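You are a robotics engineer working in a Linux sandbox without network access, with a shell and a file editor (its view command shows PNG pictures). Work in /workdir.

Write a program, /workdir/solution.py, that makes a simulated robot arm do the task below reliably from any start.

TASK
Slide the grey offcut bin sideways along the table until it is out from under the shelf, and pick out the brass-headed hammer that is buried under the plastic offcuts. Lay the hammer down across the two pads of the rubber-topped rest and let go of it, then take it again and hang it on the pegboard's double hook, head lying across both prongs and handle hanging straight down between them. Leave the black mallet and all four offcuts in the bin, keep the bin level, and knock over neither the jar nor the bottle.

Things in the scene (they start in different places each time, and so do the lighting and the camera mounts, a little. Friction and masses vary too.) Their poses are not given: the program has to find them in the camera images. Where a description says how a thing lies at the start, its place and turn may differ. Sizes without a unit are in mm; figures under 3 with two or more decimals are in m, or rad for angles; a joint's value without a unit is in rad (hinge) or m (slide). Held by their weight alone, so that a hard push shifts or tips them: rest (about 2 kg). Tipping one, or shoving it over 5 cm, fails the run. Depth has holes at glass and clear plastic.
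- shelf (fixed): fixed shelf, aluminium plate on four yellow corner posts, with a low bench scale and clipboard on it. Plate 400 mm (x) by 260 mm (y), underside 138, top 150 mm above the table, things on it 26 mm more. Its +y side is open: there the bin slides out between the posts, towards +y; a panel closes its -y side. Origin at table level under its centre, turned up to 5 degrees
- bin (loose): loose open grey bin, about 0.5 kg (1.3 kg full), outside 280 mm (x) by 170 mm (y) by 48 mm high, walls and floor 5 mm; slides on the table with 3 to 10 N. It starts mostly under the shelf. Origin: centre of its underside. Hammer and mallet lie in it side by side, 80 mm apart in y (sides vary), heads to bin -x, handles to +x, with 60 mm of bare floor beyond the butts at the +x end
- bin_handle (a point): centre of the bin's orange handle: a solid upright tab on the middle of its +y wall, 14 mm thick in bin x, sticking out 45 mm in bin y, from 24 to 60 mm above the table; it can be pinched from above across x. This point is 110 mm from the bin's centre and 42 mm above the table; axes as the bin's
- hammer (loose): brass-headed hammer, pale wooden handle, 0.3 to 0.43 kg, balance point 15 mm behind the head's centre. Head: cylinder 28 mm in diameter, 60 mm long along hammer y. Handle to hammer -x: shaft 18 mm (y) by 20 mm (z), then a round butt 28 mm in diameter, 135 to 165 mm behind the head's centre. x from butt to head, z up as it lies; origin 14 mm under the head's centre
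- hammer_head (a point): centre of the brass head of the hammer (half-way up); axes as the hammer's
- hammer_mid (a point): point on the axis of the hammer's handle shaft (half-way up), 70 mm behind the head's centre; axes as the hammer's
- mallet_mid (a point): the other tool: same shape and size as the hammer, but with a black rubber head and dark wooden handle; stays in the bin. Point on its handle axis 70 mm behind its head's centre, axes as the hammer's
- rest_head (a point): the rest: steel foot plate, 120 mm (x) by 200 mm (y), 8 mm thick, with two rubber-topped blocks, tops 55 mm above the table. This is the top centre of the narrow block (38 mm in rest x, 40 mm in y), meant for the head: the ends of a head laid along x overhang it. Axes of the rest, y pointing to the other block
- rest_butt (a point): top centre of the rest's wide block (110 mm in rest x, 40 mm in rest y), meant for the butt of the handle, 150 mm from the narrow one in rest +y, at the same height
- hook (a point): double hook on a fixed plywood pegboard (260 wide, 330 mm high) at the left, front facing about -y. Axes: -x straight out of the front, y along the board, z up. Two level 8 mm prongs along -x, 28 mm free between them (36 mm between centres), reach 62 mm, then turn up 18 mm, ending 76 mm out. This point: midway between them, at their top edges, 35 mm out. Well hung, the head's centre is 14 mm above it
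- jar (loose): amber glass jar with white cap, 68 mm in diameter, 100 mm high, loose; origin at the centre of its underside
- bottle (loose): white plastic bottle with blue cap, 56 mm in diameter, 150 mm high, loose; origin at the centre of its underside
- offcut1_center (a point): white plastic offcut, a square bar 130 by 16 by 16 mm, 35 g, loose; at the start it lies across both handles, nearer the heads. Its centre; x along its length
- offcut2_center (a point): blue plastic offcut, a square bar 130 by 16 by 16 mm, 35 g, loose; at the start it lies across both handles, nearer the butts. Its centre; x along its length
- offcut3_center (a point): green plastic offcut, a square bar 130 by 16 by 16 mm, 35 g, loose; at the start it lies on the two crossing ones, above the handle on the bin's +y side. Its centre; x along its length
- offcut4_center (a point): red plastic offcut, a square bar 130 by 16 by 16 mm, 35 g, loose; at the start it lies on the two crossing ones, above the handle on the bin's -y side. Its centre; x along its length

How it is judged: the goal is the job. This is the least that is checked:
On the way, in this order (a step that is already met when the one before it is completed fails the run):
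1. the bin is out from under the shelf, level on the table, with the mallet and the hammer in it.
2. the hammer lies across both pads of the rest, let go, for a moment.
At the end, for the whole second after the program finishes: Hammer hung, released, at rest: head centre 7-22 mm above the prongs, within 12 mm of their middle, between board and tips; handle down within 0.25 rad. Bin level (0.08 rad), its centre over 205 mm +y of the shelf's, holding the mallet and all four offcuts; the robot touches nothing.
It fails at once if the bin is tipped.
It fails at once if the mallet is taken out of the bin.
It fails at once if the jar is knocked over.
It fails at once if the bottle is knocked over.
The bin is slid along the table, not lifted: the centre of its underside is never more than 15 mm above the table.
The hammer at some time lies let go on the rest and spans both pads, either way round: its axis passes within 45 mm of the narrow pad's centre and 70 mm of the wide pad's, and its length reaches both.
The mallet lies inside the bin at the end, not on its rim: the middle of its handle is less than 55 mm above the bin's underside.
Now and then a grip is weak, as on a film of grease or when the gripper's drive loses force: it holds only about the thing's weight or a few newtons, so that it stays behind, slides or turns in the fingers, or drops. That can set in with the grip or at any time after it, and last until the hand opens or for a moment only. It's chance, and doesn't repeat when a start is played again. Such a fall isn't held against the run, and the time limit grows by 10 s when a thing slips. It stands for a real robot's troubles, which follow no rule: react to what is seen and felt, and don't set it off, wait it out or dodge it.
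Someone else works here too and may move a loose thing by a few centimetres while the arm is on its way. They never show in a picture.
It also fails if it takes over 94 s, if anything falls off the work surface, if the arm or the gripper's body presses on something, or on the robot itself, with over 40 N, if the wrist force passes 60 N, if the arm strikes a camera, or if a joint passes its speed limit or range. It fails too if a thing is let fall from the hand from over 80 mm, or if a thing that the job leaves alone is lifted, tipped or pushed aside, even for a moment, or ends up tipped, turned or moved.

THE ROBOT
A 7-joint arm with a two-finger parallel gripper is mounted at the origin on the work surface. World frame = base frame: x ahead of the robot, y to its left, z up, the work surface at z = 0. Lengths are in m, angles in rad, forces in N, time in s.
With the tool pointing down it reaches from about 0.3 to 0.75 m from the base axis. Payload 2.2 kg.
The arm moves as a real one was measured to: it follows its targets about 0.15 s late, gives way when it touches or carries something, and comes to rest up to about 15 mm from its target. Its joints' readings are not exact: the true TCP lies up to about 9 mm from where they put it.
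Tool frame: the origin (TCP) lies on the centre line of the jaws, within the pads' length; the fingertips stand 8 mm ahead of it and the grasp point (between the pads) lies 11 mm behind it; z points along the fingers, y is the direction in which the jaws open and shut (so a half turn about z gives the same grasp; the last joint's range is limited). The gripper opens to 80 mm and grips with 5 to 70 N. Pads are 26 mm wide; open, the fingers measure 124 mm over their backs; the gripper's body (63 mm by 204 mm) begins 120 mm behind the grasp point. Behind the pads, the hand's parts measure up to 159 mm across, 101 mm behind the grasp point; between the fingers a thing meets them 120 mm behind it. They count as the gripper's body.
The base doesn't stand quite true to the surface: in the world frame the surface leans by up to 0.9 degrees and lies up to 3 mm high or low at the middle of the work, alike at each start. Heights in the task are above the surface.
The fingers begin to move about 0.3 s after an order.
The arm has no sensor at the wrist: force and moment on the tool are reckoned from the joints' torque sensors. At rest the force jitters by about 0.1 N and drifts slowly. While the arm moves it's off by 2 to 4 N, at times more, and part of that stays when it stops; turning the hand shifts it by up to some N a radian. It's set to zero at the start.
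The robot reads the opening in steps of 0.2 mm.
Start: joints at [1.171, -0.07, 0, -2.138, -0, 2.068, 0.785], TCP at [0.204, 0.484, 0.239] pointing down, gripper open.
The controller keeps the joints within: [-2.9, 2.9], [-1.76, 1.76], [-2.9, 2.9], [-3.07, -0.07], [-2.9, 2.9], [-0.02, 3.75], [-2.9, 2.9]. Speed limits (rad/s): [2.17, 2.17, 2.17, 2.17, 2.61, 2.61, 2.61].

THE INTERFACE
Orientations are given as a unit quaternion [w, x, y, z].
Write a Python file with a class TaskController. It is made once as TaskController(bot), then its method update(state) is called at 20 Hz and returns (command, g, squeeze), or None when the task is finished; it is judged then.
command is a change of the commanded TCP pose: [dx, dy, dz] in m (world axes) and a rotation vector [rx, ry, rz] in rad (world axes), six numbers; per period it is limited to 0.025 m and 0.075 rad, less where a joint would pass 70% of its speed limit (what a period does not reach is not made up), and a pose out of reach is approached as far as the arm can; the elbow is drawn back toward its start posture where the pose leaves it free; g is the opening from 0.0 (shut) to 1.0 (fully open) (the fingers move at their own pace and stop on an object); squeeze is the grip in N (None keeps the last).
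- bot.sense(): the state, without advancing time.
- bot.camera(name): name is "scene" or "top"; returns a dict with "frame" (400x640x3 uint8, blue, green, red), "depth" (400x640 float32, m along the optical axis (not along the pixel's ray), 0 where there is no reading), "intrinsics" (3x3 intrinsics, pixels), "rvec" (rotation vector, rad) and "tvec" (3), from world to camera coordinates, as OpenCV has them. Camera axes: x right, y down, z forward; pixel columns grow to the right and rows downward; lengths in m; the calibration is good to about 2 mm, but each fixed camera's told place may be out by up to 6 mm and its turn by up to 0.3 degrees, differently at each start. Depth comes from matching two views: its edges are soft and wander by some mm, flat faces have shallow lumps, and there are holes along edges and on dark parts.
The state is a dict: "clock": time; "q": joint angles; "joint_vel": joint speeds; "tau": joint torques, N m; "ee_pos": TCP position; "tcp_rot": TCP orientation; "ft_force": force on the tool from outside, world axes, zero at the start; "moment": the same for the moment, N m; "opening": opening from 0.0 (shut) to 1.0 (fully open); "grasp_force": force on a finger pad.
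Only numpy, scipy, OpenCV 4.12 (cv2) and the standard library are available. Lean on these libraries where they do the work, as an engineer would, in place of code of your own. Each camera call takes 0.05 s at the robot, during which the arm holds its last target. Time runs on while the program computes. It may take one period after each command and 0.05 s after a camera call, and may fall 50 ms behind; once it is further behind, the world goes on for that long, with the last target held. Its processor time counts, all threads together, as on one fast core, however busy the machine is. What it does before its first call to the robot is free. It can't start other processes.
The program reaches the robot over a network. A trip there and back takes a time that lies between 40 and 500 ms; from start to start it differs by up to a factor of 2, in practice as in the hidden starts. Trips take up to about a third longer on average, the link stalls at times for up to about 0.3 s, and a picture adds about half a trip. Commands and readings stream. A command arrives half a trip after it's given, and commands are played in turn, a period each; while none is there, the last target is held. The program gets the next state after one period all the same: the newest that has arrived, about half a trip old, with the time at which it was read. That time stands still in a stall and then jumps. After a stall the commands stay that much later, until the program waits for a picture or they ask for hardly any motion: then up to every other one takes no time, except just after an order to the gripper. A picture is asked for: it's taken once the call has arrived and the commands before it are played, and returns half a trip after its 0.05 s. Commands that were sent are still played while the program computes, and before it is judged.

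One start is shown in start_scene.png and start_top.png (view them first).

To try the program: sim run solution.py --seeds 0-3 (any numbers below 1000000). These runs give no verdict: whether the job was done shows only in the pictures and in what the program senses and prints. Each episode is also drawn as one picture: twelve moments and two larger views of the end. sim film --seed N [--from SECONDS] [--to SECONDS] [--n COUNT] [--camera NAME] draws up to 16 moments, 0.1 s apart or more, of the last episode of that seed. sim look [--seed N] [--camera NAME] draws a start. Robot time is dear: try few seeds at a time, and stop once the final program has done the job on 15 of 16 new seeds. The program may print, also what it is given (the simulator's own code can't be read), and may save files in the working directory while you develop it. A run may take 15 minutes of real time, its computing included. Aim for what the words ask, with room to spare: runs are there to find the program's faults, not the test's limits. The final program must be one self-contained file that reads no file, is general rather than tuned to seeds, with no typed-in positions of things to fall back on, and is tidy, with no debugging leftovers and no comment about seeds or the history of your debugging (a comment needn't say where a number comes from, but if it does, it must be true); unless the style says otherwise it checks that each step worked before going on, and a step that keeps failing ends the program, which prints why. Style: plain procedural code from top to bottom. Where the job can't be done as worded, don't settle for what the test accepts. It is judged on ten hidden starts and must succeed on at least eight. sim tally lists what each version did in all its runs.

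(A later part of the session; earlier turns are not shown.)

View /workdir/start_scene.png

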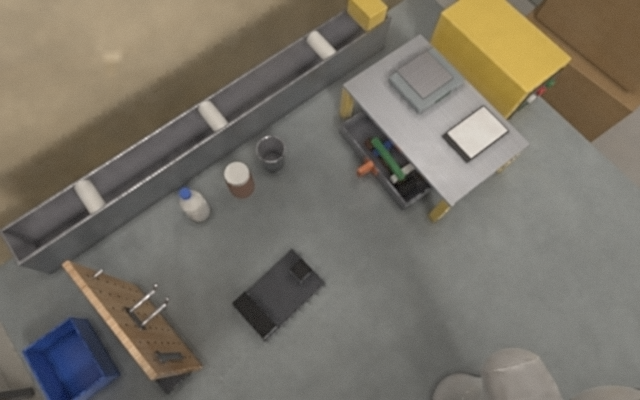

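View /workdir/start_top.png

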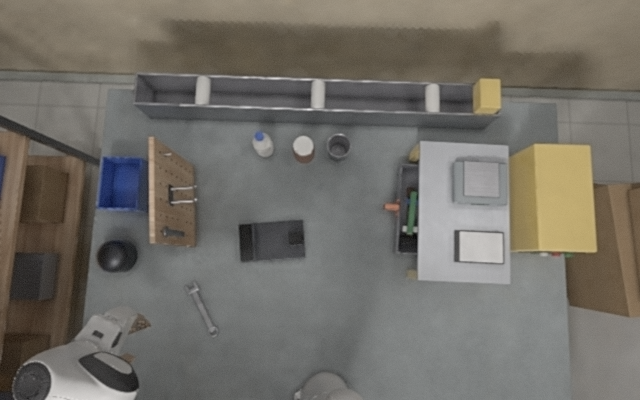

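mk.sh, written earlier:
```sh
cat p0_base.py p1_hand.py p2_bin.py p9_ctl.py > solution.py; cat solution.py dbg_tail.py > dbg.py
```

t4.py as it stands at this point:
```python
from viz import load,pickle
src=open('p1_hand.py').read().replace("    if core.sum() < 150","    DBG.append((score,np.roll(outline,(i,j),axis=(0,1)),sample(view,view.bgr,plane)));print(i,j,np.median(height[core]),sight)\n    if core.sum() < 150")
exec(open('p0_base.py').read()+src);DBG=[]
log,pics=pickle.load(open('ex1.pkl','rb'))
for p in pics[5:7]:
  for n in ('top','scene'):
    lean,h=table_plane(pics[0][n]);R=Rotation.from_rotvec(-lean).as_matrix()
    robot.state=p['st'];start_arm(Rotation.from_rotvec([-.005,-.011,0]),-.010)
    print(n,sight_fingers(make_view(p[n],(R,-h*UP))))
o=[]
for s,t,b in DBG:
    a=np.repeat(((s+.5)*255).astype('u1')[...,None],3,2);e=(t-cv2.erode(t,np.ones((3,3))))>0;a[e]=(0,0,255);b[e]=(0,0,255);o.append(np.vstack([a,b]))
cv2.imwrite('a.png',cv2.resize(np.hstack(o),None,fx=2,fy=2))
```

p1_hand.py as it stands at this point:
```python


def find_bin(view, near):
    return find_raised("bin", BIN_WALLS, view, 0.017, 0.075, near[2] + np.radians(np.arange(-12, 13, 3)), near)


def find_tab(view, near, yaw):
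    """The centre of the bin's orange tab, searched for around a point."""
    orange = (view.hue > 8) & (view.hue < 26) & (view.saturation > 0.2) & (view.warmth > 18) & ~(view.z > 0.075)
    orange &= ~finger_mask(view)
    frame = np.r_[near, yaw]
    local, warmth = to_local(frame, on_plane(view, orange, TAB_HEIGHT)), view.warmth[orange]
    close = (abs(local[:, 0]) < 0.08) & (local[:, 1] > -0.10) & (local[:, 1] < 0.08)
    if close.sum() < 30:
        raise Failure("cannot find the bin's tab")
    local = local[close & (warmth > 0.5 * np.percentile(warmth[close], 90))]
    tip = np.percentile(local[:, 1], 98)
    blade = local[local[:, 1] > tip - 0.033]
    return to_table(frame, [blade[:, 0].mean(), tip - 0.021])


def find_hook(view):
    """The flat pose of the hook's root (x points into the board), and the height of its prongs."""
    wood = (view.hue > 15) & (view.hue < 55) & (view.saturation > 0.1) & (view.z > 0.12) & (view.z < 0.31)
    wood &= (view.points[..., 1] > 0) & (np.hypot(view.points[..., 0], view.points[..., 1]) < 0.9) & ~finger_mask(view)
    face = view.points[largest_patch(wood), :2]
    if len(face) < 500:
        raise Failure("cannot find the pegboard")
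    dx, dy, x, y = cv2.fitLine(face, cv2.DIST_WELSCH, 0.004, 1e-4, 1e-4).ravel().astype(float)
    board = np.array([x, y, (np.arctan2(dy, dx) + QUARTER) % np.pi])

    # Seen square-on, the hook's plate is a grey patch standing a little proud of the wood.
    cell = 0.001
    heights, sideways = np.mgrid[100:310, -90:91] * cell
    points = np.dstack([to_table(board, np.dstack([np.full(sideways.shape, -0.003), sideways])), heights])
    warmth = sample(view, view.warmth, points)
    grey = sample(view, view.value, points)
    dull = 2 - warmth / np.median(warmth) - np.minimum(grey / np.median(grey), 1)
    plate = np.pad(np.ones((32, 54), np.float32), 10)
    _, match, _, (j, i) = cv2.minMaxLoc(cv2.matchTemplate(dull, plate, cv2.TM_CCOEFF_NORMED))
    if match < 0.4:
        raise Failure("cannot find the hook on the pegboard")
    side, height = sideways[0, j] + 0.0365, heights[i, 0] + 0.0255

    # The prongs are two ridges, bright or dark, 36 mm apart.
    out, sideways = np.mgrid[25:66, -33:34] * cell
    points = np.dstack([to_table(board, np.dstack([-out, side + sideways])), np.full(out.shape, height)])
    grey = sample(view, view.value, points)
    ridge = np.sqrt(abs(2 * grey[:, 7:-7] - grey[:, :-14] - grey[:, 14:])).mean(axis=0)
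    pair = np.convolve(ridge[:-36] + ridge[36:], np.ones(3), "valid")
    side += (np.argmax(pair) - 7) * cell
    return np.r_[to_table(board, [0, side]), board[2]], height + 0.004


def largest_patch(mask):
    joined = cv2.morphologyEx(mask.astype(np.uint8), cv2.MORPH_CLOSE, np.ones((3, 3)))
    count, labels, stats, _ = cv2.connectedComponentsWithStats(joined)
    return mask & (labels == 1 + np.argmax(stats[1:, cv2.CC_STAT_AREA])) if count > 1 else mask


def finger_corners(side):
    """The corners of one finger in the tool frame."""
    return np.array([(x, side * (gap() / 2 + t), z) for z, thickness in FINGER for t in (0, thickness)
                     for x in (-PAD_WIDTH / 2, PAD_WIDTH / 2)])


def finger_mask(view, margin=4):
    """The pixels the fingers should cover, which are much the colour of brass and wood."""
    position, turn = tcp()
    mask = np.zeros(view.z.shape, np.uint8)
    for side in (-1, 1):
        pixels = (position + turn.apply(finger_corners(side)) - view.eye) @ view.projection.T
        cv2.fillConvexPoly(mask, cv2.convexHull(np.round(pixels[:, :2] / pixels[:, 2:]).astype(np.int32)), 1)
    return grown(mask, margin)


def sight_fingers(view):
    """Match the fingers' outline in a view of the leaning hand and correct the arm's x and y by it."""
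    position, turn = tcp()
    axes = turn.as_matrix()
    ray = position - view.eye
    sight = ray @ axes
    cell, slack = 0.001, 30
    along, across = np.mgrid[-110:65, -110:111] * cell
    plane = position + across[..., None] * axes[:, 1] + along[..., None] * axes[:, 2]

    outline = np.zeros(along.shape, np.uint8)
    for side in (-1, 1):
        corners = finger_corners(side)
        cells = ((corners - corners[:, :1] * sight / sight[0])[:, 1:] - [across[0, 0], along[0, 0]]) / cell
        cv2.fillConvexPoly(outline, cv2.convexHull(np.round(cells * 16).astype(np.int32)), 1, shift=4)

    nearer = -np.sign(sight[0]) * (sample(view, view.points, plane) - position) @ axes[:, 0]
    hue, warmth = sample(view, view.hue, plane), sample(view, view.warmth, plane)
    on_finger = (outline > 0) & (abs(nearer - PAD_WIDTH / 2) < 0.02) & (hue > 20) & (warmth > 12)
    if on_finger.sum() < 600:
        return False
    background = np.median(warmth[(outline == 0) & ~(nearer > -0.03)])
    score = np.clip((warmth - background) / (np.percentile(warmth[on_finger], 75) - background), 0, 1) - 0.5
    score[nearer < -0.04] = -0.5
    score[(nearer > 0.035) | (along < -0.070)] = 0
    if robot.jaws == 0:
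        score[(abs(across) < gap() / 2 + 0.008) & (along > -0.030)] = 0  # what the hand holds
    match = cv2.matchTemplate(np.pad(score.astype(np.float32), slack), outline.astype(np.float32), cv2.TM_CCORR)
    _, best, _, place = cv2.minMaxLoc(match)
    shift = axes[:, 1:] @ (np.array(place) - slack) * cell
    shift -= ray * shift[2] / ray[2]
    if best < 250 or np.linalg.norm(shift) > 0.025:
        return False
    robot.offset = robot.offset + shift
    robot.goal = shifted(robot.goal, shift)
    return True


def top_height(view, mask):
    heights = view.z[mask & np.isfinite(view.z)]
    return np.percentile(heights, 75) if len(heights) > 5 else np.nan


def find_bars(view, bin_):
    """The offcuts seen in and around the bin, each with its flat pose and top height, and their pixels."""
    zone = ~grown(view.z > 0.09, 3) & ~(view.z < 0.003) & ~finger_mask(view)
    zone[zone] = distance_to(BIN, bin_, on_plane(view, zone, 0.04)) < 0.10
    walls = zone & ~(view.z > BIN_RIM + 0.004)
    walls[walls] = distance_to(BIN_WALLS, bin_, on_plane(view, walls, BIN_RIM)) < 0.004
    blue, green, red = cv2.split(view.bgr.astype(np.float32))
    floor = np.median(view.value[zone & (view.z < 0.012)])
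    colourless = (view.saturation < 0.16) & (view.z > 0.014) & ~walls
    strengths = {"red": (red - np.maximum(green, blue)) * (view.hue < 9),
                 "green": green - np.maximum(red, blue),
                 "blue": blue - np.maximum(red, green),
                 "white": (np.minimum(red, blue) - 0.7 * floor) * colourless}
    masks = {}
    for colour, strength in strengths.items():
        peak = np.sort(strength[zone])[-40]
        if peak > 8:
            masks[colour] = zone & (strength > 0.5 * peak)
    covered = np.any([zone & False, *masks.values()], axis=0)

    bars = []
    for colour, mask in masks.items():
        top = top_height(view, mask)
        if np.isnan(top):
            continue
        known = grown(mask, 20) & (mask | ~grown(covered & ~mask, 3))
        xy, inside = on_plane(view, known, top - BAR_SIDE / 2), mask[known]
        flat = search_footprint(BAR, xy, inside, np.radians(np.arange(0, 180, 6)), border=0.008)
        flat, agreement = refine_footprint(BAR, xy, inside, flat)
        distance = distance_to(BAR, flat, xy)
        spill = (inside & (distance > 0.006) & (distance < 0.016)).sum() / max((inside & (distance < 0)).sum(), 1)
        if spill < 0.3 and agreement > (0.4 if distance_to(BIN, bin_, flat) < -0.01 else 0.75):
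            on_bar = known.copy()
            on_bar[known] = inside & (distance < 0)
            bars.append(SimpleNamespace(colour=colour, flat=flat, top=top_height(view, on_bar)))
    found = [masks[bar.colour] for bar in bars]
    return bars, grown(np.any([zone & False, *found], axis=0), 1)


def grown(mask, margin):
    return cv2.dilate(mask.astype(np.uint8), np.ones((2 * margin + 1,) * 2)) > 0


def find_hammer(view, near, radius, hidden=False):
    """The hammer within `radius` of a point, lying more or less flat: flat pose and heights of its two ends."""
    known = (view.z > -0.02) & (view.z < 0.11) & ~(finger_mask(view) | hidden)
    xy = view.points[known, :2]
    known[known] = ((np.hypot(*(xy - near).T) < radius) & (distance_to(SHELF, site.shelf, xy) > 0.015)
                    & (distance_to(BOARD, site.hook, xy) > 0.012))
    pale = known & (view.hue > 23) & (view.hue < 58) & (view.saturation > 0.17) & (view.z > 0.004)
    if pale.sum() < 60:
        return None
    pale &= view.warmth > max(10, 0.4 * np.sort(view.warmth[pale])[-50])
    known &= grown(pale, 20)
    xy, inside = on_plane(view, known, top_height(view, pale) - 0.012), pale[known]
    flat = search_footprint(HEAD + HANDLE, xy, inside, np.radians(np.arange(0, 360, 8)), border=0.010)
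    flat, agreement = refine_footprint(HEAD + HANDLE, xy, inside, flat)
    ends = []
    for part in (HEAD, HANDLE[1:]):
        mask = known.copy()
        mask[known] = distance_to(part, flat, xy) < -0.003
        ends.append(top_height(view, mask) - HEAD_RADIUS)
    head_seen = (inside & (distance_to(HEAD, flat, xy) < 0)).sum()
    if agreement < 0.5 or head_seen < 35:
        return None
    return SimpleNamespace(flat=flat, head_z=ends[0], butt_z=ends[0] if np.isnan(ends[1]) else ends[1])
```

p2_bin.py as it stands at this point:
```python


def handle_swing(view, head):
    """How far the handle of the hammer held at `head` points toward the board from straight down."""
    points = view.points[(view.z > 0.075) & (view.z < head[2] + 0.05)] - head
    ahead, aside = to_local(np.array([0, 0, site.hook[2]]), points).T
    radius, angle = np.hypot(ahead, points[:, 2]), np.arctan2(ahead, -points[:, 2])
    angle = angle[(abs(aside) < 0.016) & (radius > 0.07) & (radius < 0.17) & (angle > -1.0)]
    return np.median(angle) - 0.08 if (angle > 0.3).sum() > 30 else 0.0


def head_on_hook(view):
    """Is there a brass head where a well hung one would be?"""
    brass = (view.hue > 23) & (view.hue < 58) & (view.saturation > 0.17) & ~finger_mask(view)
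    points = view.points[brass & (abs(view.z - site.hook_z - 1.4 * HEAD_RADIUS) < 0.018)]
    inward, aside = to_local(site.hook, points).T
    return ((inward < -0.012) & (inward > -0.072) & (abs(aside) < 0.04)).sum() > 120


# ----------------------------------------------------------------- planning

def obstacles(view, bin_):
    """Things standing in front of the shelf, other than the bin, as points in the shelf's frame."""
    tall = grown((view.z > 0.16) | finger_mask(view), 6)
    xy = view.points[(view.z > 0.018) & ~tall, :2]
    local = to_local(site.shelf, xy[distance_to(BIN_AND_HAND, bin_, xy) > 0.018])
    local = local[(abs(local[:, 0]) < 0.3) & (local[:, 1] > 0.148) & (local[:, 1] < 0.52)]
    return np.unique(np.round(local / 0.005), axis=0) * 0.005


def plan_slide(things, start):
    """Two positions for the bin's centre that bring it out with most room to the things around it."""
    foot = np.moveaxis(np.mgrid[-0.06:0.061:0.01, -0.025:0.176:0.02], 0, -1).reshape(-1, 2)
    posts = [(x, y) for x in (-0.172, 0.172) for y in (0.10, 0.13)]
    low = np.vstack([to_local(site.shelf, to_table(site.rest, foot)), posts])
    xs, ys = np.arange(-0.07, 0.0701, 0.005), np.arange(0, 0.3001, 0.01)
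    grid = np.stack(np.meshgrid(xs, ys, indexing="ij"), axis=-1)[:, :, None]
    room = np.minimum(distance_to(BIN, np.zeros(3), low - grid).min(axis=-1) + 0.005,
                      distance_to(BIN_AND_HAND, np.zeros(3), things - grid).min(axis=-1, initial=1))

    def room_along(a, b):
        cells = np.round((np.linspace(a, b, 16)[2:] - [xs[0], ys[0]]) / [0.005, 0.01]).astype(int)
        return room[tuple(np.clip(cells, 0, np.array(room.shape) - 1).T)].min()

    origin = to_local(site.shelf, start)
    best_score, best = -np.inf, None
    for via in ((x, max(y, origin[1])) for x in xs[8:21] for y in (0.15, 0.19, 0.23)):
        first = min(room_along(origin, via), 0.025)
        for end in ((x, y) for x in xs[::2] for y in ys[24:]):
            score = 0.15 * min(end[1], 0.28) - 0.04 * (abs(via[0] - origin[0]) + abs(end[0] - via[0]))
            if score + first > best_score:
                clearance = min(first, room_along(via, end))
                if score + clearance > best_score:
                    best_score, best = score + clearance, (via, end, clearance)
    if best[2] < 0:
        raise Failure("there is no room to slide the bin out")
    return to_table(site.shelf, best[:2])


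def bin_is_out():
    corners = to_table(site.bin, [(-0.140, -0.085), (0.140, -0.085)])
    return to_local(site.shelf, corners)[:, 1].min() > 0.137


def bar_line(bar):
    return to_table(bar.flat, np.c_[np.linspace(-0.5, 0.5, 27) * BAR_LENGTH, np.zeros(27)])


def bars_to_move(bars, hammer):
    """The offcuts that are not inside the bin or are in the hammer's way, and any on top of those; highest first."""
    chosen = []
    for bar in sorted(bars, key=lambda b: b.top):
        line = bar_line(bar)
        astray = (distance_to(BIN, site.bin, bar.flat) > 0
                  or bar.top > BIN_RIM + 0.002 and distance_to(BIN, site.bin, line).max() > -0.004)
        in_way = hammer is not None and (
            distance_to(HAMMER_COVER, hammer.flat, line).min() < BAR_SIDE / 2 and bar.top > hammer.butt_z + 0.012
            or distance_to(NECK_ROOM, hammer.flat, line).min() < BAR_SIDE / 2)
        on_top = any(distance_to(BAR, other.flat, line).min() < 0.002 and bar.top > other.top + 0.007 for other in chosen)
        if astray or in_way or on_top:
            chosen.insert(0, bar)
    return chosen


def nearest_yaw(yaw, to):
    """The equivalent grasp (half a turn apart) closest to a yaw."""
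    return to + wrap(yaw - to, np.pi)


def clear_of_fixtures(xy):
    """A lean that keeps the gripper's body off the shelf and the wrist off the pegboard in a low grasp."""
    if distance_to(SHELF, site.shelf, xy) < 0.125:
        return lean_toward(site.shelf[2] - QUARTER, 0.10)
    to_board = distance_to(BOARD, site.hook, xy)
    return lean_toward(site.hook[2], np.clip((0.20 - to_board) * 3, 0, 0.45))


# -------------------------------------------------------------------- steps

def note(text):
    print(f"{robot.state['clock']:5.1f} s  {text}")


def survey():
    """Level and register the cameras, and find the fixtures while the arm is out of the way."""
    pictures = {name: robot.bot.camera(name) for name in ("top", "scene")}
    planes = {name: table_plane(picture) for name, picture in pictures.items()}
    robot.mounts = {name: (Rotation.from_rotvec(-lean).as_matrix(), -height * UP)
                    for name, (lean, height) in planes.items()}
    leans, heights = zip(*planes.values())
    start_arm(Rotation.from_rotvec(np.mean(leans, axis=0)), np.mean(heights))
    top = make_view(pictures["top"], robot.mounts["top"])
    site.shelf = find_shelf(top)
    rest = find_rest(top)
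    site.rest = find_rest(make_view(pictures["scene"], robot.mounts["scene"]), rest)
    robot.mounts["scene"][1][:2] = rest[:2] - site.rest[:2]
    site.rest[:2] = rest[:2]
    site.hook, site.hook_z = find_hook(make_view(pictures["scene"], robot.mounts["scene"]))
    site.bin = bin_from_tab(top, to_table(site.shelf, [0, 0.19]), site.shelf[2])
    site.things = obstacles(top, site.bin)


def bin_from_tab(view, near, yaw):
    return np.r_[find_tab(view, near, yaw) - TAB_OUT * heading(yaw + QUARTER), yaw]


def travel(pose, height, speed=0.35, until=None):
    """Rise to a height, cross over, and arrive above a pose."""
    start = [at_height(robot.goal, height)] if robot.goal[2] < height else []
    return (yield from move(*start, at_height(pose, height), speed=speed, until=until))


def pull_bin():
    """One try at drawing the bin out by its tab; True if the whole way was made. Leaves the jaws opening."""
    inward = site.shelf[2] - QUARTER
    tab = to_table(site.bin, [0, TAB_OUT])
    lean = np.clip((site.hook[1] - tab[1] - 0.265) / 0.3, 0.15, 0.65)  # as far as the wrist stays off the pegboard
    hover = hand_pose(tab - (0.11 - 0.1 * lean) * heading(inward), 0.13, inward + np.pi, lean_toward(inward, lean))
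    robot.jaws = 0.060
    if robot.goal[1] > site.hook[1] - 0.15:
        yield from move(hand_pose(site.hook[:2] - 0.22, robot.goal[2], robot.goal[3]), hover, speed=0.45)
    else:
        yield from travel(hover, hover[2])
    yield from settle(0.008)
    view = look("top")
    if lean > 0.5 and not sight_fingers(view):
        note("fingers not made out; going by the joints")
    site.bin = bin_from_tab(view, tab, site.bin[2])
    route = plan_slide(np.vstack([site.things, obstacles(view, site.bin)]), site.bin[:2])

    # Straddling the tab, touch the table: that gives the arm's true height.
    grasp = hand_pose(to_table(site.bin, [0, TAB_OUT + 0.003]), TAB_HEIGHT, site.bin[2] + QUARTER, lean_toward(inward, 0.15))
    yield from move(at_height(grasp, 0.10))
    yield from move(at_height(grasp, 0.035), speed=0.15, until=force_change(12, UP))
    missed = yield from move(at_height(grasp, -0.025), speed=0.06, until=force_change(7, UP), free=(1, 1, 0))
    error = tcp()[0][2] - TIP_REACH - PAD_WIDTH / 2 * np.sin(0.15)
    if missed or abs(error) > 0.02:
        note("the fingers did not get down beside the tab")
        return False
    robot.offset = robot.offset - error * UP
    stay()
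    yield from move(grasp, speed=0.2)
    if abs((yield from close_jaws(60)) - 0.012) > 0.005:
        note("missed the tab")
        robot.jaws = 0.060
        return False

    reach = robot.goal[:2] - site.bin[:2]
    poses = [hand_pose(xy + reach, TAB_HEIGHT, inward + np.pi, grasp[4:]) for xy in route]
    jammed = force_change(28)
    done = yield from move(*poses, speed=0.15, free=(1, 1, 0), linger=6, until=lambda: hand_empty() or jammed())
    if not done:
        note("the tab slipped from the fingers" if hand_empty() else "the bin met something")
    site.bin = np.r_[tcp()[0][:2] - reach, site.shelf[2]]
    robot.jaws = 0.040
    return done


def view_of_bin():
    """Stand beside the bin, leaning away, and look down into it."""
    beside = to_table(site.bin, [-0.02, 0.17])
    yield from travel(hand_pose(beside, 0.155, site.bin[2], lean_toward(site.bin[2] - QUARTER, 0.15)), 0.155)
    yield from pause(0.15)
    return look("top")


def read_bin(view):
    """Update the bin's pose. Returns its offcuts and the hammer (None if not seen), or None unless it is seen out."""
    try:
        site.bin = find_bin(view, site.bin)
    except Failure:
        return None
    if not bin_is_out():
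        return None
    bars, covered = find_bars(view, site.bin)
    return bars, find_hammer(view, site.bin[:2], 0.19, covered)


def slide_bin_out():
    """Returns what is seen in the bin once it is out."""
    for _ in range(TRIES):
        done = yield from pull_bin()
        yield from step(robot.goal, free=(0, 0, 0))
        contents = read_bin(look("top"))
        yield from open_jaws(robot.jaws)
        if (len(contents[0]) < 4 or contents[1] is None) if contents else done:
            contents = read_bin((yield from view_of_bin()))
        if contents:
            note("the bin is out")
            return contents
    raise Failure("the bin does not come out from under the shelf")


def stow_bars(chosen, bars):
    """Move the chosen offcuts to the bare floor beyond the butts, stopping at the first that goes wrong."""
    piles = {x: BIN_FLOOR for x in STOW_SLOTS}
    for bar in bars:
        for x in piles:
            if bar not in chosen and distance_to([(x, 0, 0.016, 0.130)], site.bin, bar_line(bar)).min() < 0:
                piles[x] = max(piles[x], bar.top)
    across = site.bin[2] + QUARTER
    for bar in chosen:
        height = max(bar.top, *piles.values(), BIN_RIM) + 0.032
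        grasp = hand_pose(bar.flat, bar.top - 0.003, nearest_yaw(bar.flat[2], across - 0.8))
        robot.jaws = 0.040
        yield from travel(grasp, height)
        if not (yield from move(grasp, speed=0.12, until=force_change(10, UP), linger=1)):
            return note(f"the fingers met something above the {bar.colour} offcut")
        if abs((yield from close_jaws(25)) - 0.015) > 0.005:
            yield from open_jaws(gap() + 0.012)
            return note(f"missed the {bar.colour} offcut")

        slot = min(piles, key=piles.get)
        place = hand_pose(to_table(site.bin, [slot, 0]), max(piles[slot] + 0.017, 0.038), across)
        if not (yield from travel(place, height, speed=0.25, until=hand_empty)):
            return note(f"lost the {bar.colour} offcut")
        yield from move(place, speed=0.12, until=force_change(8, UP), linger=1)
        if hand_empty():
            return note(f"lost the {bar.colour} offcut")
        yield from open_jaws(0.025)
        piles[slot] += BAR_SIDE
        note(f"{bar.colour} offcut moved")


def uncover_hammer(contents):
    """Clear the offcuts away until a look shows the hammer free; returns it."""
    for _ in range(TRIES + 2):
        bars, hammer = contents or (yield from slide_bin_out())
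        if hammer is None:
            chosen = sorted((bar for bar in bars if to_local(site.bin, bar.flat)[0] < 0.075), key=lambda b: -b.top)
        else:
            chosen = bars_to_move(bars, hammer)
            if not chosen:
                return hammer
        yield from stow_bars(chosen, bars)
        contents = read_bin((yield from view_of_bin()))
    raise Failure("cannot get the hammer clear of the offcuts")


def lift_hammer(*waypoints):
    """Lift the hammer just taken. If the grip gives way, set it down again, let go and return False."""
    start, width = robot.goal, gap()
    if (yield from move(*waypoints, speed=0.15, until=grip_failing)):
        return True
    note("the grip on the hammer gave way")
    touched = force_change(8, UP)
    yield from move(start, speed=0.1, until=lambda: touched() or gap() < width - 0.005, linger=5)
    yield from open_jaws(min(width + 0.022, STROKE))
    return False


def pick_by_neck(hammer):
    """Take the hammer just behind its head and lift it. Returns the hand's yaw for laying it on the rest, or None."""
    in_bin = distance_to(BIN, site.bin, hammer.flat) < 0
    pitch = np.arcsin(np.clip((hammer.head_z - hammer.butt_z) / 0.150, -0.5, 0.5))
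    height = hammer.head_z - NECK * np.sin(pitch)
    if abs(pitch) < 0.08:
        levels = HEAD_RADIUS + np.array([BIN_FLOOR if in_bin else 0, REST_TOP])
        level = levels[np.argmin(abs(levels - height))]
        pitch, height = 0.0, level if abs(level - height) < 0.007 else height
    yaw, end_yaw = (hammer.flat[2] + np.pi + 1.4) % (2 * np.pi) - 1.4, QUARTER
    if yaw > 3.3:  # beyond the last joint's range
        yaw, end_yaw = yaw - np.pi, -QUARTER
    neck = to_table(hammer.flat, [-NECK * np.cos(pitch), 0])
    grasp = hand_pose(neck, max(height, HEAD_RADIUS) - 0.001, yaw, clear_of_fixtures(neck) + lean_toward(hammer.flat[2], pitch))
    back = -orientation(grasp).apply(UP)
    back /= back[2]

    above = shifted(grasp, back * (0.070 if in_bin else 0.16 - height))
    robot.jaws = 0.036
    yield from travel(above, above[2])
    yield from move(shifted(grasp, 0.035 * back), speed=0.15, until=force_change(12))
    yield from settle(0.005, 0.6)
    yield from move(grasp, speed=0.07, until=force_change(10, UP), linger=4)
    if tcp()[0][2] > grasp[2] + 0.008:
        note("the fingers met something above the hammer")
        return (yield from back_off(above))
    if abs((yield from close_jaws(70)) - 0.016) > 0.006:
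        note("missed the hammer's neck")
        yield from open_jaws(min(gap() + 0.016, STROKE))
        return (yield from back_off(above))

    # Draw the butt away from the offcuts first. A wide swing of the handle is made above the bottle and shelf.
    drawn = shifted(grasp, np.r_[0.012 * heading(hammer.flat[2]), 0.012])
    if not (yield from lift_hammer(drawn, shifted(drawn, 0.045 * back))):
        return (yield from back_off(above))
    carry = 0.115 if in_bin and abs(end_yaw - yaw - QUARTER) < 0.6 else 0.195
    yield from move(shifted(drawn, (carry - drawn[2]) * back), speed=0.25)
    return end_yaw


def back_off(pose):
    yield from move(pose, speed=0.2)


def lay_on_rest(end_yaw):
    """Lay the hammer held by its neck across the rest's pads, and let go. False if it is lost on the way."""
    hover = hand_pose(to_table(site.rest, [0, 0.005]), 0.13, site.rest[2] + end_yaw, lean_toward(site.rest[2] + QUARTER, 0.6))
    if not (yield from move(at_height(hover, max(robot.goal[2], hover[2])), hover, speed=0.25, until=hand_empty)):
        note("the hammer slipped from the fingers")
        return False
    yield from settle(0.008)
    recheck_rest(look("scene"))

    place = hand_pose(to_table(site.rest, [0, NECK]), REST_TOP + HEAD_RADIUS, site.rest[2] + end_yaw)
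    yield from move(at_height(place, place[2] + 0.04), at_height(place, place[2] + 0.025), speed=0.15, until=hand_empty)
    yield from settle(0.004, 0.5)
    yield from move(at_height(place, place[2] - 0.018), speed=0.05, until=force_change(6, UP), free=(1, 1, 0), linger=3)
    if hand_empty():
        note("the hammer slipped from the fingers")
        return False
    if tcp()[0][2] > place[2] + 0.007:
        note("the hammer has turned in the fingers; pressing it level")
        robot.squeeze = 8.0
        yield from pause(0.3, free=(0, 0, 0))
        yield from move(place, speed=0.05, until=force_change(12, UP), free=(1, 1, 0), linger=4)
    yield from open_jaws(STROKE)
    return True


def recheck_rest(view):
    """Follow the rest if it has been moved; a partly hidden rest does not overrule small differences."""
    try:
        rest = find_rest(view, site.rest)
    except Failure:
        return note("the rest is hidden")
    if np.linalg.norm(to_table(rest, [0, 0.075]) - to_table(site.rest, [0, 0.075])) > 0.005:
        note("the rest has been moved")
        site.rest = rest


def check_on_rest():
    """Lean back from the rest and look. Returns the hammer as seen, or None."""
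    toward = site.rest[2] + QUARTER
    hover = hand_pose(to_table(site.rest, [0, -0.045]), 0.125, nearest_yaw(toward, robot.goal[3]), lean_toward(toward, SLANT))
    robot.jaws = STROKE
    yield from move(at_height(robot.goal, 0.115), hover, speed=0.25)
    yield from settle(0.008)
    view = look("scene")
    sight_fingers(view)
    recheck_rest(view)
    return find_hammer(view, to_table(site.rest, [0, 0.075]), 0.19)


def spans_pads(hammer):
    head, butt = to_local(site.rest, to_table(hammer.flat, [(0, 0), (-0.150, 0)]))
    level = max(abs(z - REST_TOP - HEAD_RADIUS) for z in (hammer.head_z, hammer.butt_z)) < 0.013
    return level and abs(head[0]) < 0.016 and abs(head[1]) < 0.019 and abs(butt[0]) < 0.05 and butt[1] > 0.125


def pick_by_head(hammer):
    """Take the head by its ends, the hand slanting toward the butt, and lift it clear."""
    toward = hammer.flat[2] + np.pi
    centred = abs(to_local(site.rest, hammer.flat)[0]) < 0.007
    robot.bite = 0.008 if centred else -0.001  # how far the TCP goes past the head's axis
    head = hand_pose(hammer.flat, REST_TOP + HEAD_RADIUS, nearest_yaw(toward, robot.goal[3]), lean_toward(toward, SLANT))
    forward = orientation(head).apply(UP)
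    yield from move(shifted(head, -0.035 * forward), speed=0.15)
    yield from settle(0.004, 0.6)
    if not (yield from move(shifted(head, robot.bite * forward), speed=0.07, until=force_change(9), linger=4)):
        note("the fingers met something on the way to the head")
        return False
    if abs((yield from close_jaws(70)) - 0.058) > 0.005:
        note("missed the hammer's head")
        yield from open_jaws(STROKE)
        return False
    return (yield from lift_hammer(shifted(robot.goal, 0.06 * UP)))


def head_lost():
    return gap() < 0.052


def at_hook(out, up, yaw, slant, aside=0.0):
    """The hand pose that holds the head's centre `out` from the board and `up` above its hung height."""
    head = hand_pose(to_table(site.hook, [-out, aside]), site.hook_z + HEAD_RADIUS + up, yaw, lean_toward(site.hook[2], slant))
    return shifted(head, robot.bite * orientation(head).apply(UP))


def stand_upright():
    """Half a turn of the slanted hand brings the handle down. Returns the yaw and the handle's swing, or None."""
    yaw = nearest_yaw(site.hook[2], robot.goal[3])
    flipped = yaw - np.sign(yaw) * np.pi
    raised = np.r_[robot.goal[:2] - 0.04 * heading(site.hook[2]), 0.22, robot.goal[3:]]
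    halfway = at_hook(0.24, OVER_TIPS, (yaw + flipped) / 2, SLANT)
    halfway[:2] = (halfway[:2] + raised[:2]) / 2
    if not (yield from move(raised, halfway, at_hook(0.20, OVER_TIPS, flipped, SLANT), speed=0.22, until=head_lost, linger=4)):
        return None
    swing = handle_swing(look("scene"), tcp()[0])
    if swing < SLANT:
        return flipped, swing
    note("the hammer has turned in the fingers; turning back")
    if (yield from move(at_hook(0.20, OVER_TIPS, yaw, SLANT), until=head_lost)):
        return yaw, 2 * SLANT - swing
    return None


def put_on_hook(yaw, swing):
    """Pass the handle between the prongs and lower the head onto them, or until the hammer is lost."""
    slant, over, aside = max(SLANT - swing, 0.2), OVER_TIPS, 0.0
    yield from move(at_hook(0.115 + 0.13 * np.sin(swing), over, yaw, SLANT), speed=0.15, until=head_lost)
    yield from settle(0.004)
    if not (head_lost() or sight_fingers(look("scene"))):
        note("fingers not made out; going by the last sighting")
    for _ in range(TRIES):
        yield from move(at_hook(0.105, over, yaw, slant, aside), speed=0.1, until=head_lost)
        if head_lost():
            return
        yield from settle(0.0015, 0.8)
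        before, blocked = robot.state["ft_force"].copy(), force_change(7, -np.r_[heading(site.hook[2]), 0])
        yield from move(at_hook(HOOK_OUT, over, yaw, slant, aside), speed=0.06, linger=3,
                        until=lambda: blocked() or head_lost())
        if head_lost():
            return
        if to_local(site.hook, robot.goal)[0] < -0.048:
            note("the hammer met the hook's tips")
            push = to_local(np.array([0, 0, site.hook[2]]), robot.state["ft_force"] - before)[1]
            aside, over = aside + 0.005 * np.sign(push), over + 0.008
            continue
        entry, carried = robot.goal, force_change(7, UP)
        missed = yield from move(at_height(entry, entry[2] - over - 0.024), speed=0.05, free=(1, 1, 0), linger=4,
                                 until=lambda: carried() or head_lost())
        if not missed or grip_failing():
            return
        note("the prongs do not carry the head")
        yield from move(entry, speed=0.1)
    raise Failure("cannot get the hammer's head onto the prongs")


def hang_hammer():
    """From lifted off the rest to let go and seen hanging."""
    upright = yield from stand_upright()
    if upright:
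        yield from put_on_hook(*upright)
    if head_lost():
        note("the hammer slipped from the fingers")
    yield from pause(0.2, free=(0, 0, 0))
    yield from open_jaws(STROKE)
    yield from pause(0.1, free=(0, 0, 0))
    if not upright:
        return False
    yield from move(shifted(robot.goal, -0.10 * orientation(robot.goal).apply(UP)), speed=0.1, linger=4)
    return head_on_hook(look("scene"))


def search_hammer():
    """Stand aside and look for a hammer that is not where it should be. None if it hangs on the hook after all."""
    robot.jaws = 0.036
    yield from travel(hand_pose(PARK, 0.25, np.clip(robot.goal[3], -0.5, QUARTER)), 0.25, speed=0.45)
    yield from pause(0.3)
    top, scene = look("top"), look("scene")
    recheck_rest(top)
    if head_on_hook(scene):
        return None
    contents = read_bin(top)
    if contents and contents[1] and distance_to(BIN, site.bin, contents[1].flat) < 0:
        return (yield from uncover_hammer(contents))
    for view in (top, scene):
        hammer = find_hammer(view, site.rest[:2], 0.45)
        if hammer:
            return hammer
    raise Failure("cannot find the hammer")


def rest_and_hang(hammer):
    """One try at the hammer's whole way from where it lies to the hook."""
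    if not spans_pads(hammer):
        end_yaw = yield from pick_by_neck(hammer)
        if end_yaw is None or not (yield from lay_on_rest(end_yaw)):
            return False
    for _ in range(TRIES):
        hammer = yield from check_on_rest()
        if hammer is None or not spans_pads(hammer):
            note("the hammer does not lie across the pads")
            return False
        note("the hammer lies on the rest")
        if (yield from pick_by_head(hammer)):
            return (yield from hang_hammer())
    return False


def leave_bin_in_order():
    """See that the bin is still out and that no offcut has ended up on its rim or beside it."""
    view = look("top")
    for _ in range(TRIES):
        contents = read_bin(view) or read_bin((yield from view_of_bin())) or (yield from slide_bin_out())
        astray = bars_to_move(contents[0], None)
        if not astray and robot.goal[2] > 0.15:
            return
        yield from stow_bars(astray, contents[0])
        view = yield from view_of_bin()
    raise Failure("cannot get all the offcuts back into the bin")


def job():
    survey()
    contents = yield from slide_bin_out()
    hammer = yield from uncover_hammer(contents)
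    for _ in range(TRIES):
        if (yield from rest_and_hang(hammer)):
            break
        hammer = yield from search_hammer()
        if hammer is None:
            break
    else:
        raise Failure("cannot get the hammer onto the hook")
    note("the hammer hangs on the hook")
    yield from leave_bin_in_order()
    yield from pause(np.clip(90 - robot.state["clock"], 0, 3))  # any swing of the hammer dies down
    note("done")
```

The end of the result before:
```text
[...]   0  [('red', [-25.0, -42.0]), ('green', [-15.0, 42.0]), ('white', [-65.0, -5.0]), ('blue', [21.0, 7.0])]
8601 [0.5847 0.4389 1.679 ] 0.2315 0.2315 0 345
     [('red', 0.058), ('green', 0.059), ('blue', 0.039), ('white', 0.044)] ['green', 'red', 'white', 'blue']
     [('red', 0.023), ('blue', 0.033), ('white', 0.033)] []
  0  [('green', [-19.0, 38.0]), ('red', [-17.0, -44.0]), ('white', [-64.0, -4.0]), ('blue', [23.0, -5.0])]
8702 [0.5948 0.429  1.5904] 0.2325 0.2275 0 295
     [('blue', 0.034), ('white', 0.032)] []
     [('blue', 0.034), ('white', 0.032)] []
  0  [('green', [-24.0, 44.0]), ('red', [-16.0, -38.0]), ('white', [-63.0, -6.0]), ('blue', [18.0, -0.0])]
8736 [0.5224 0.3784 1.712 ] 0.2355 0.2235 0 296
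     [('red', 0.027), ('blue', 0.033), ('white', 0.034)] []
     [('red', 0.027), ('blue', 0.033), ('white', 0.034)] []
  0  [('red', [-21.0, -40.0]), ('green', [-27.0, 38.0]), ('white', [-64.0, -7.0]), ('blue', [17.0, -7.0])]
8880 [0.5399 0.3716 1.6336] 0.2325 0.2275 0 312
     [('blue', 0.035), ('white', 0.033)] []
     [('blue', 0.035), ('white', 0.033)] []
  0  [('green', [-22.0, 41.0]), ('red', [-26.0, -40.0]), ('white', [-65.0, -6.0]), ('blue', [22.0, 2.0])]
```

```bash
cd /workdir; cat > ed.py <<'E'
def sub(s,a,b):
    assert a in s,a
    return s.replace(a,b)
def block(s,a,b,new):
    i=s.index(a);j=s.index(b,i) if b else len(s)
    return s[:i]+new+s[j:]
E
python3 - <<'E'
from ed import *
s=open('p1_hand.py').read()
s=sub(s,"np.full(sideways.shape, -0.003)","np.full(sideways.shape, -0.002)")
s=sub(s,"    zone = ~grown(view.z > 0.09, 3) & ~(view.z < 0.003) & ~finger_mask(view)\n","    in_sight = ~grown(view.z > 0.09, 3) & ~finger_mask(view)\n    zone = in_sight & ~(view.z < 0.003)\n")
s=sub(s,"known = grown(mask, 20) & (mask","known = in_sight & grown(mask, 20) & (mask")
open('p1_hand.py','w').write(s)
s=open('p2_bin.py').read()
s=block(s,"def search_hammer(","    top, scene =",'''def stand_aside():
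    robot.jaws = 0.036
    yield from travel(hand_pose(PARK, 0.27, np.clip(robot.goal[3], -1.0, QUARTER)), 0.27)
    yield from pause(0.3)


def search_hammer():
    """Look for a hammer that is not where it should be. None if it hangs on the hook after all."""
    yield from stand_aside()
''')
s=block(s,"def leave_bin_in_order(","    raise Failure(\"cannot get all",'''def leave_bin_in_order():
    """See that the bin is still out and that no offcut has ended up on its rim or beside it."""
    for _ in range(TRIES):
        yield from stand_aside()
        contents = read_bin(look("top"))
        if contents is None:
            yield from slide_bin_out()
            continue
        astray = bars_to_move(contents[0], None)
        if not astray:
            return
        yield from stow_bars(astray, contents[0])
''')
s=sub(s,'''    yield from pause(np.clip(90 - robot.state["clock"], 0, 3))  # any swing of the hammer dies down
''','''    yield from pause(np.clip(90 - robot.state["clock"], 0, 2))  # any swing of the hammer dies down
    if not head_on_hook(look("scene")):
        raise Failure("the hammer is no longer on the hook")
''')
open('p2_bin.py','w').write(s)
E
sh mk.sh
cat > inj_tail.py <<'E'

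FAULTS=@@
INJ={}
def _mark(name):
    f=globals()[name]
    def g(*a,**k):
        INJ.setdefault(name,robot.state['clock']);return (yield from f(*a,**k))
    globals()[name]=g
for _n in ('lay_on_rest','stand_upright','put_on_hook','lift_hammer'): _mark(_n)
_TC2=TaskController
class TaskController(_TC2):
    def update(s,st):
        r=super().update(st)
        if r is None: return r
        name,delay,dur,kind=FAULTS['%04d'%(abs(PICS[0]['pic']['tvec'][0]*1e6)%1e4)]
        if name in INJ and 0<=st['clock']-INJ[name]-delay<dur:
            if 'g' not in INJ: INJ['g']=st['opening'];print('INJECT',name,kind,st['clock'])
            return (r[0],min(1,INJ['g']+.1),r[2]) if kind=='drop' else (r[0],r[1],5)
        return r
E
cat > mkinj.sh <<'E'
sh mk.sh; (cat dbg.py; sed "s/@@/$1/" inj_tail.py) > inj.py
E
sh mkinj.sh "{'8702':('lay_on_rest',0.5,0.3,'drop'),'1355':('lay_on_rest',0.2,0.5,'loose'),'8880':('stand_upright',0.9,0.3,'drop'),'5383':('stand_upright',0.0,0.8,'loose')}"; sim run inj.py --seeds 0,1,4,5 | grep -v "find_rest\|offcut moved"
```

```text
seed 0: ran (111.42 s, 1.21 s of it while the program computed)
  peaks (forces smoothed over 0.04 s; joint_speed as a share of its limit): {'wrist_N': 16.18, 'joint_speed': 0.74}
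  printed:
          [find_hook] (array([0.5958, 0.429 , 1.5904]), np.float64(0.2285))
          [sight_fingers] (True, array([-0.0005,  0.0069,  0.0057]))
          [find_bin] (array([ 0.4419, -0.0473, -0.07  ]), array([-0.072 ,  0.3004]))
          [find_bars] red(-16 -38 -0.09 z57) green(-24 45 0.06 z59) blue(18 1 1.60 z39) white(-62 -2 1.53 z42)
          [find_hammer] (array([ 0.3458, -0.0817,  3.0293]), 0.017, 0.0228)
      9.5 s  the bin is out
     23.6 s  lost the white offcut
          [find_bin] (array([ 0.4431, -0.0481, -0.0619]), array([-0.0708,  0.2998]))
          [find_bars] red(90 1 1.57 z19) green(113 4 1.56 z19) blue(18 3 1.58 z41) white(-58 -2 1.51 z40)
          [find_hammer] (array([ 0.348 , -0.0825,  3.0188]), 0.0161, 0.017)
          [find_bin] (array([ 0.4442, -0.0471, -0.0558]), array([-0.0698,  0.3009]))
          [find_bars] blue(114 1 1.60 z32) white(87 0 1.56 z32)
          [find_hammer] (array([ 0.3484, -0.0826,  3.0186]), 0.0161, 0.0163)
    INJECT lay_on_rest drop 42.7083
     43.7 s  the hammer slipped from the fingers
          [find_bin] (array([ 0.4428, -0.0469, -0.0553]), array([-0.0712,  0.301 ]))
          [find_bars] red(89 -12 1.40 z29) blue(120 -5 1.44 z34) white(102 1 1.34 z36)
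          [find_hammer] (array([ 0.4862, -0.0662,  4.053 ]), 0.0151, 0.0673)
          [find_bin] (array([ 0.4415, -0.0463, -0.0565]), array([-0.0725,  0.3015]))
          [find_bars] red(88 -20 1.51 z21) green(111 -0 1.51 z26) white(122 5 1.54 z34)
          [find_hammer] (array([ 0.4815, -0.0642,  4.1369]), 0.016, 0.0697)
     55.1 s  the fingers met something above the red offcut
          [find_bin] (array([ 0.4431, -0.0471, -0.0614]), array([-0.0709,  0.3008]))
          [find_bars] red(87 -21 1.54 z21) green(111 1 1.53 z21) white(122 5 1.57 z38)
          [find_hammer] (array([ 0.4727, -0.0616,  4.0314]), 0.0149, 0.0664)
          [release] z 0.0595 hook-rel [-0.2993  0.0648] -0.169 F [-2.674   1.9719  3.0729]
          [sight_fingers] (True, array([0.0021, 0.0045, 0.0053]))
          [find_hammer] (array([0.5318, 0.1017, 4.6774]), 0.0665, 0.0649)
     69.9 s  the hammer does not lie across the pads
          [find_bin] (array([ 0.4418, -0.0472, -0.0688]), array([-0.0722,  0.3005]))
          [find_bars] red(88 1 1.57 z21) green(111 5 1.55 z19) white(123 8 1.57 z35)
          [find_hammer] (array([0.533 , 0.1004, 4.628 ]), 0.0675, 0.0675)
          [find_hammer] (array([0.5338, 0.1002, 4.6818]), 0.0675, 0.0632)
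          [release] z 0.0698 hook-rel [-0.2981  0.0651] -0.1587 F [-2.7731  0.9712  3.2849]
          [sight_fingers] (True, array([0.0019, 0.0053, 0.0053]))
          [find_hammer] (array([0.5295, 0.0957, 4.7087]), 0.0665, 0.0658)
     85.0 s  the hammer lies on the rest
          [handle_swing] 0.0
          [sight_fingers] (True, array([0.0022, 0.0047, 0.0053]))
     98.2 s  the prongs do not carry the head
    103.9 s  the prongs do not carry the head
    109.6 s  the prongs do not carry the head
    tag 8702 end 110.05
seed 1: ran (68.75 s, 0.76 s of it while the program computed)
  peaks (forces smoothed over 0.04 s; joint_speed as a share of its limit): {'wrist_N': 17.75, 'joint_speed': 0.73}
  printed:
          [find_hook] (array([0.4743, 0.4489, 1.6101]), np.float64(0.2265))
          [sight_fingers] (True, array([-0.0095,  0.0145,  0.0155]))
          [find_bin] (array([0.5163, 0.0093, 0.0731]), array([-0.0397,  0.2816]))
          [find_bars] red(-14 -41 0.03 z56) green(-20 40 -0.11 z55) blue(18 -4 1.62 z40) white(-63 -2 1.60 z41)
          [find_hammer] (array([0.416 , 0.0413, 3.1979]), 0.0177, 0.0203)
      8.9 s  the bin is out
          [find_bin] (array([0.5189, 0.0098, 0.0741]), array([-0.037 ,  0.2819]))
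          [find_bars] blue(89 2 1.56 z33) white(118 -0 1.58 z33)
          [find_hammer] (array([0.4204, 0.0399, 3.2172]), 0.0169, 0.0186)
     33.9 s  the grip on the hammer gave way
          [find_bin] (array([0.5186, 0.0089, 0.0796]), array([-0.0374,  0.281 ]))
          [find_bars] blue(90 2 1.56 z32) white(117 2 1.59 z33)
          [find_hammer] (array([0.4208, 0.0383, 3.2046]), 0.0164, 0.017)
    INJECT lay_on_rest loose 42.9333
          [release] z 0.071 hook-rel [-0.2435 -0.063 ] -0.1555 F [-1.1902 -0.1363  4.2093]
          [sight_fingers] (True, array([-0.006 ,  0.0169,  0.0066]))
          [find_hammer] (array([0.5441, 0.1769, 4.6186]), 0.0685, 0.0678)
     49.6 s  the hammer lies on the rest
          [handle_swing] 0.0
          [sight_fingers] (True, array([-0.0063,  0.0145,  0.0066]))
          [release] z 0.2345 hook-rel [-0.0324 -0.0015] 0.008 F [-4.3707  1.8314  1.4488]
     63.8 s  the hammer hangs on the hook
          [find_bin] (array([0.519 , 0.0089, 0.0804]), array([-0.0371,  0.281 ]))
          [find_bars] blue(89 2 1.56 z32) white(117 -1 1.58 z34)
          [find_hammer] None
     67.4 s  done
    tag 1355 end 67.2583
seed 4: ran (84.08 s, 1.17 s of it while the program computed)
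  peaks (forces smoothed over 0.04 s; joint_speed as a share of its limit): {'wrist_N': 22.89, 'joint_speed': 0.74}
  printed:
          [find_hook] (array([0.5409, 0.3717, 1.6336]), np.float64(0.2275))
          [sight_fingers] (True, array([-0.0091,  0.0042,  0.0101]))
          [find_bin] (array([ 0.5385, -0.0459, -0.0646]), array([-0.0153,  0.2529]))
          [find_bars] red(-25 -40 0.10 z56) green(-22 40 -0.02 z56) blue(22 2 1.56 z38) white(-64 -8 1.59 z39)
          [find_hammer] (array([ 0.444 , -0.0006,  3.0663]), 0.0209, 0.0197)
      9.8 s  the bin is out
          [find_bin] (array([ 0.5422, -0.0453, -0.0761]), array([-0.0117,  0.2537]))
          [find_bars] red(109 -2 1.61 z29) blue(87 2 1.57 z35) white(116 4 1.60 z34)
          [find_hammer] (array([0.4493, 0.0002, 3.0705]), 0.0184, 0.014)
          [release] z 0.0685 hook-rel [-0.2205  0.0709] -0.159 F [-0.848  -2.1371  9.1982]
          [sight_fingers] (True, array([-0.0074,  0.0065,  0.0054]))
          [find_hammer] (array([0.4811, 0.1124, 4.6992]), 0.0669, 0.0676)
     43.0 s  the hammer lies on the rest
    INJECT stand_upright drop 47.3417
     48.2 s  the hammer slipped from the fingers
          [release] z 0.2727 hook-rel [-0.2628  0.0375] 0.0452 F [4.2235 3.8513 2.7352]
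          [find_bin] (array([ 0.5419, -0.0451, -0.0753]), array([-0.012 ,  0.2539]))
          [find_bars] red(109 -1 1.61 z32) blue(88 3 1.57 z37) white(116 4 1.60 z35)
          [find_hammer] None
          [find_hammer] (array([0.4344, 0.1836, 2.9696]), 0.0182, 0.0119)
          [release] z 0.0653 hook-rel [-0.2203  0.0712] -0.1622 F [-6.5544 -3.7561 25.2709]
          [sight_fingers] (True, array([-0.0075,  0.0073,  0.0054]))
          [find_hammer] (array([0.479 , 0.1124, 4.6844]), 0.0679, 0.0673)
     64.6 s  the hammer lies on the rest
          [handle_swing] 0.0
          [sight_fingers] (True, array([-0.0093,  0.0065,  0.0054]))
          [release] z 0.2328 hook-rel [-0.0326 -0.0018] 0.0053 F [2.2307 1.3642 3.9864]
     78.8 s  the hammer hangs on the hook
          [find_bin] (array([ 0.5423, -0.0454, -0.0774]), array([-0.0115,  0.2536]))
          [find_bars] red(109 -1 1.59 z27) blue(87 2 1.57 z35) white(116 5 1.60 z34)
          [find_hammer] None
     82.7 s  done
    tag 8880 end 82.4917
seed 5: ran (69.23 s, 0.87 s of it while the program computed)
  peaks (forces smoothed over 0.04 s; joint_speed as a share of its limit): {'wrist_N': 18.59, 'joint_speed': 0.74}
  printed:
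          [find_hook] (array([0.48  , 0.438 , 1.5719]), np.float64(0.2245))
          [sight_fingers] (True, array([-0.0061,  0.0058,  0.0109]))
          [find_bin] (array([ 0.5212, -0.015 , -0.0476]), array([-0.0124,  0.283 ]))
          [find_bars] red(-24 -39 0.01 z57) green(-14 36 0.11 z54) blue(17 4 1.57 z42) white(-65 4 1.60 z40)
          [find_hammer] (array([ 0.4233, -0.0493,  3.0633]), 0.0192, 0.0161)
      9.2 s  the bin is out
          [find_bin] (array([ 0.5226, -0.0152, -0.0515]), array([-0.011 ,  0.2828]))
          [find_bars] red(103 -11 1.63 z26) blue(119 4 1.58 z34) white(92 -1 1.57 z31)
          [find_hammer] (array([ 0.4253, -0.0495,  3.0619]), 0.0165, 0.0177)
     34.6 s  the grip on the hammer gave way
          [find_bin] (array([ 0.5222, -0.0145, -0.0608]), array([-0.0114,  0.2835]))
          [find_bars] red(102 -11 1.62 z28) blue(119 4 1.61 z36) white(91 -1 1.58 z34)
          [find_hammer] (array([ 0.4249, -0.0548,  3.0753]), 0.0155, 0.0159)
          [release] z 0.0726 hook-rel [-0.2327 -0.0682] -0.1519 F [-2.7507  0.5645  1.9445]
          [sight_fingers] (True, array([-0.0018,  0.0084,  0.0071]))
          [find_hammer] (array([0.55  , 0.1709, 4.7707]), 0.0673, 0.0657)
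     50.3 s  the hammer lies on the rest
    INJECT stand_upright loose 53.6917
          [handle_swing] 0.0
          [sight_fingers] (True, array([-0.004 ,  0.0049,  0.0071]))
          [release] z 0.239 hook-rel [-0.0317 -0.0021] 0.0145 F [ 2.1388 -6.1292 -4.042 ]
     64.2 s  the hammer hangs on the hook
          [find_bin] (array([ 0.5221, -0.0143, -0.0532]), array([-0.0115,  0.2837]))
          [find_bars] red(103 -12 1.61 z26) blue(119 2 1.60 z36) white(91 -2 1.57 z32)
          [find_hammer] None
     67.8 s  done
    tag 5383 end 67.7167
seed 0 drawn, picture: /workdir/pics/film_24_0.png
seed 1 drawn, picture: /workdir/pics/film_24_1.png
seed 4 drawn, picture: /workdir/pics/film_24_4.png
seed 5 drawn, picture: /workdir/pics/film_24_5.png
4 run
```

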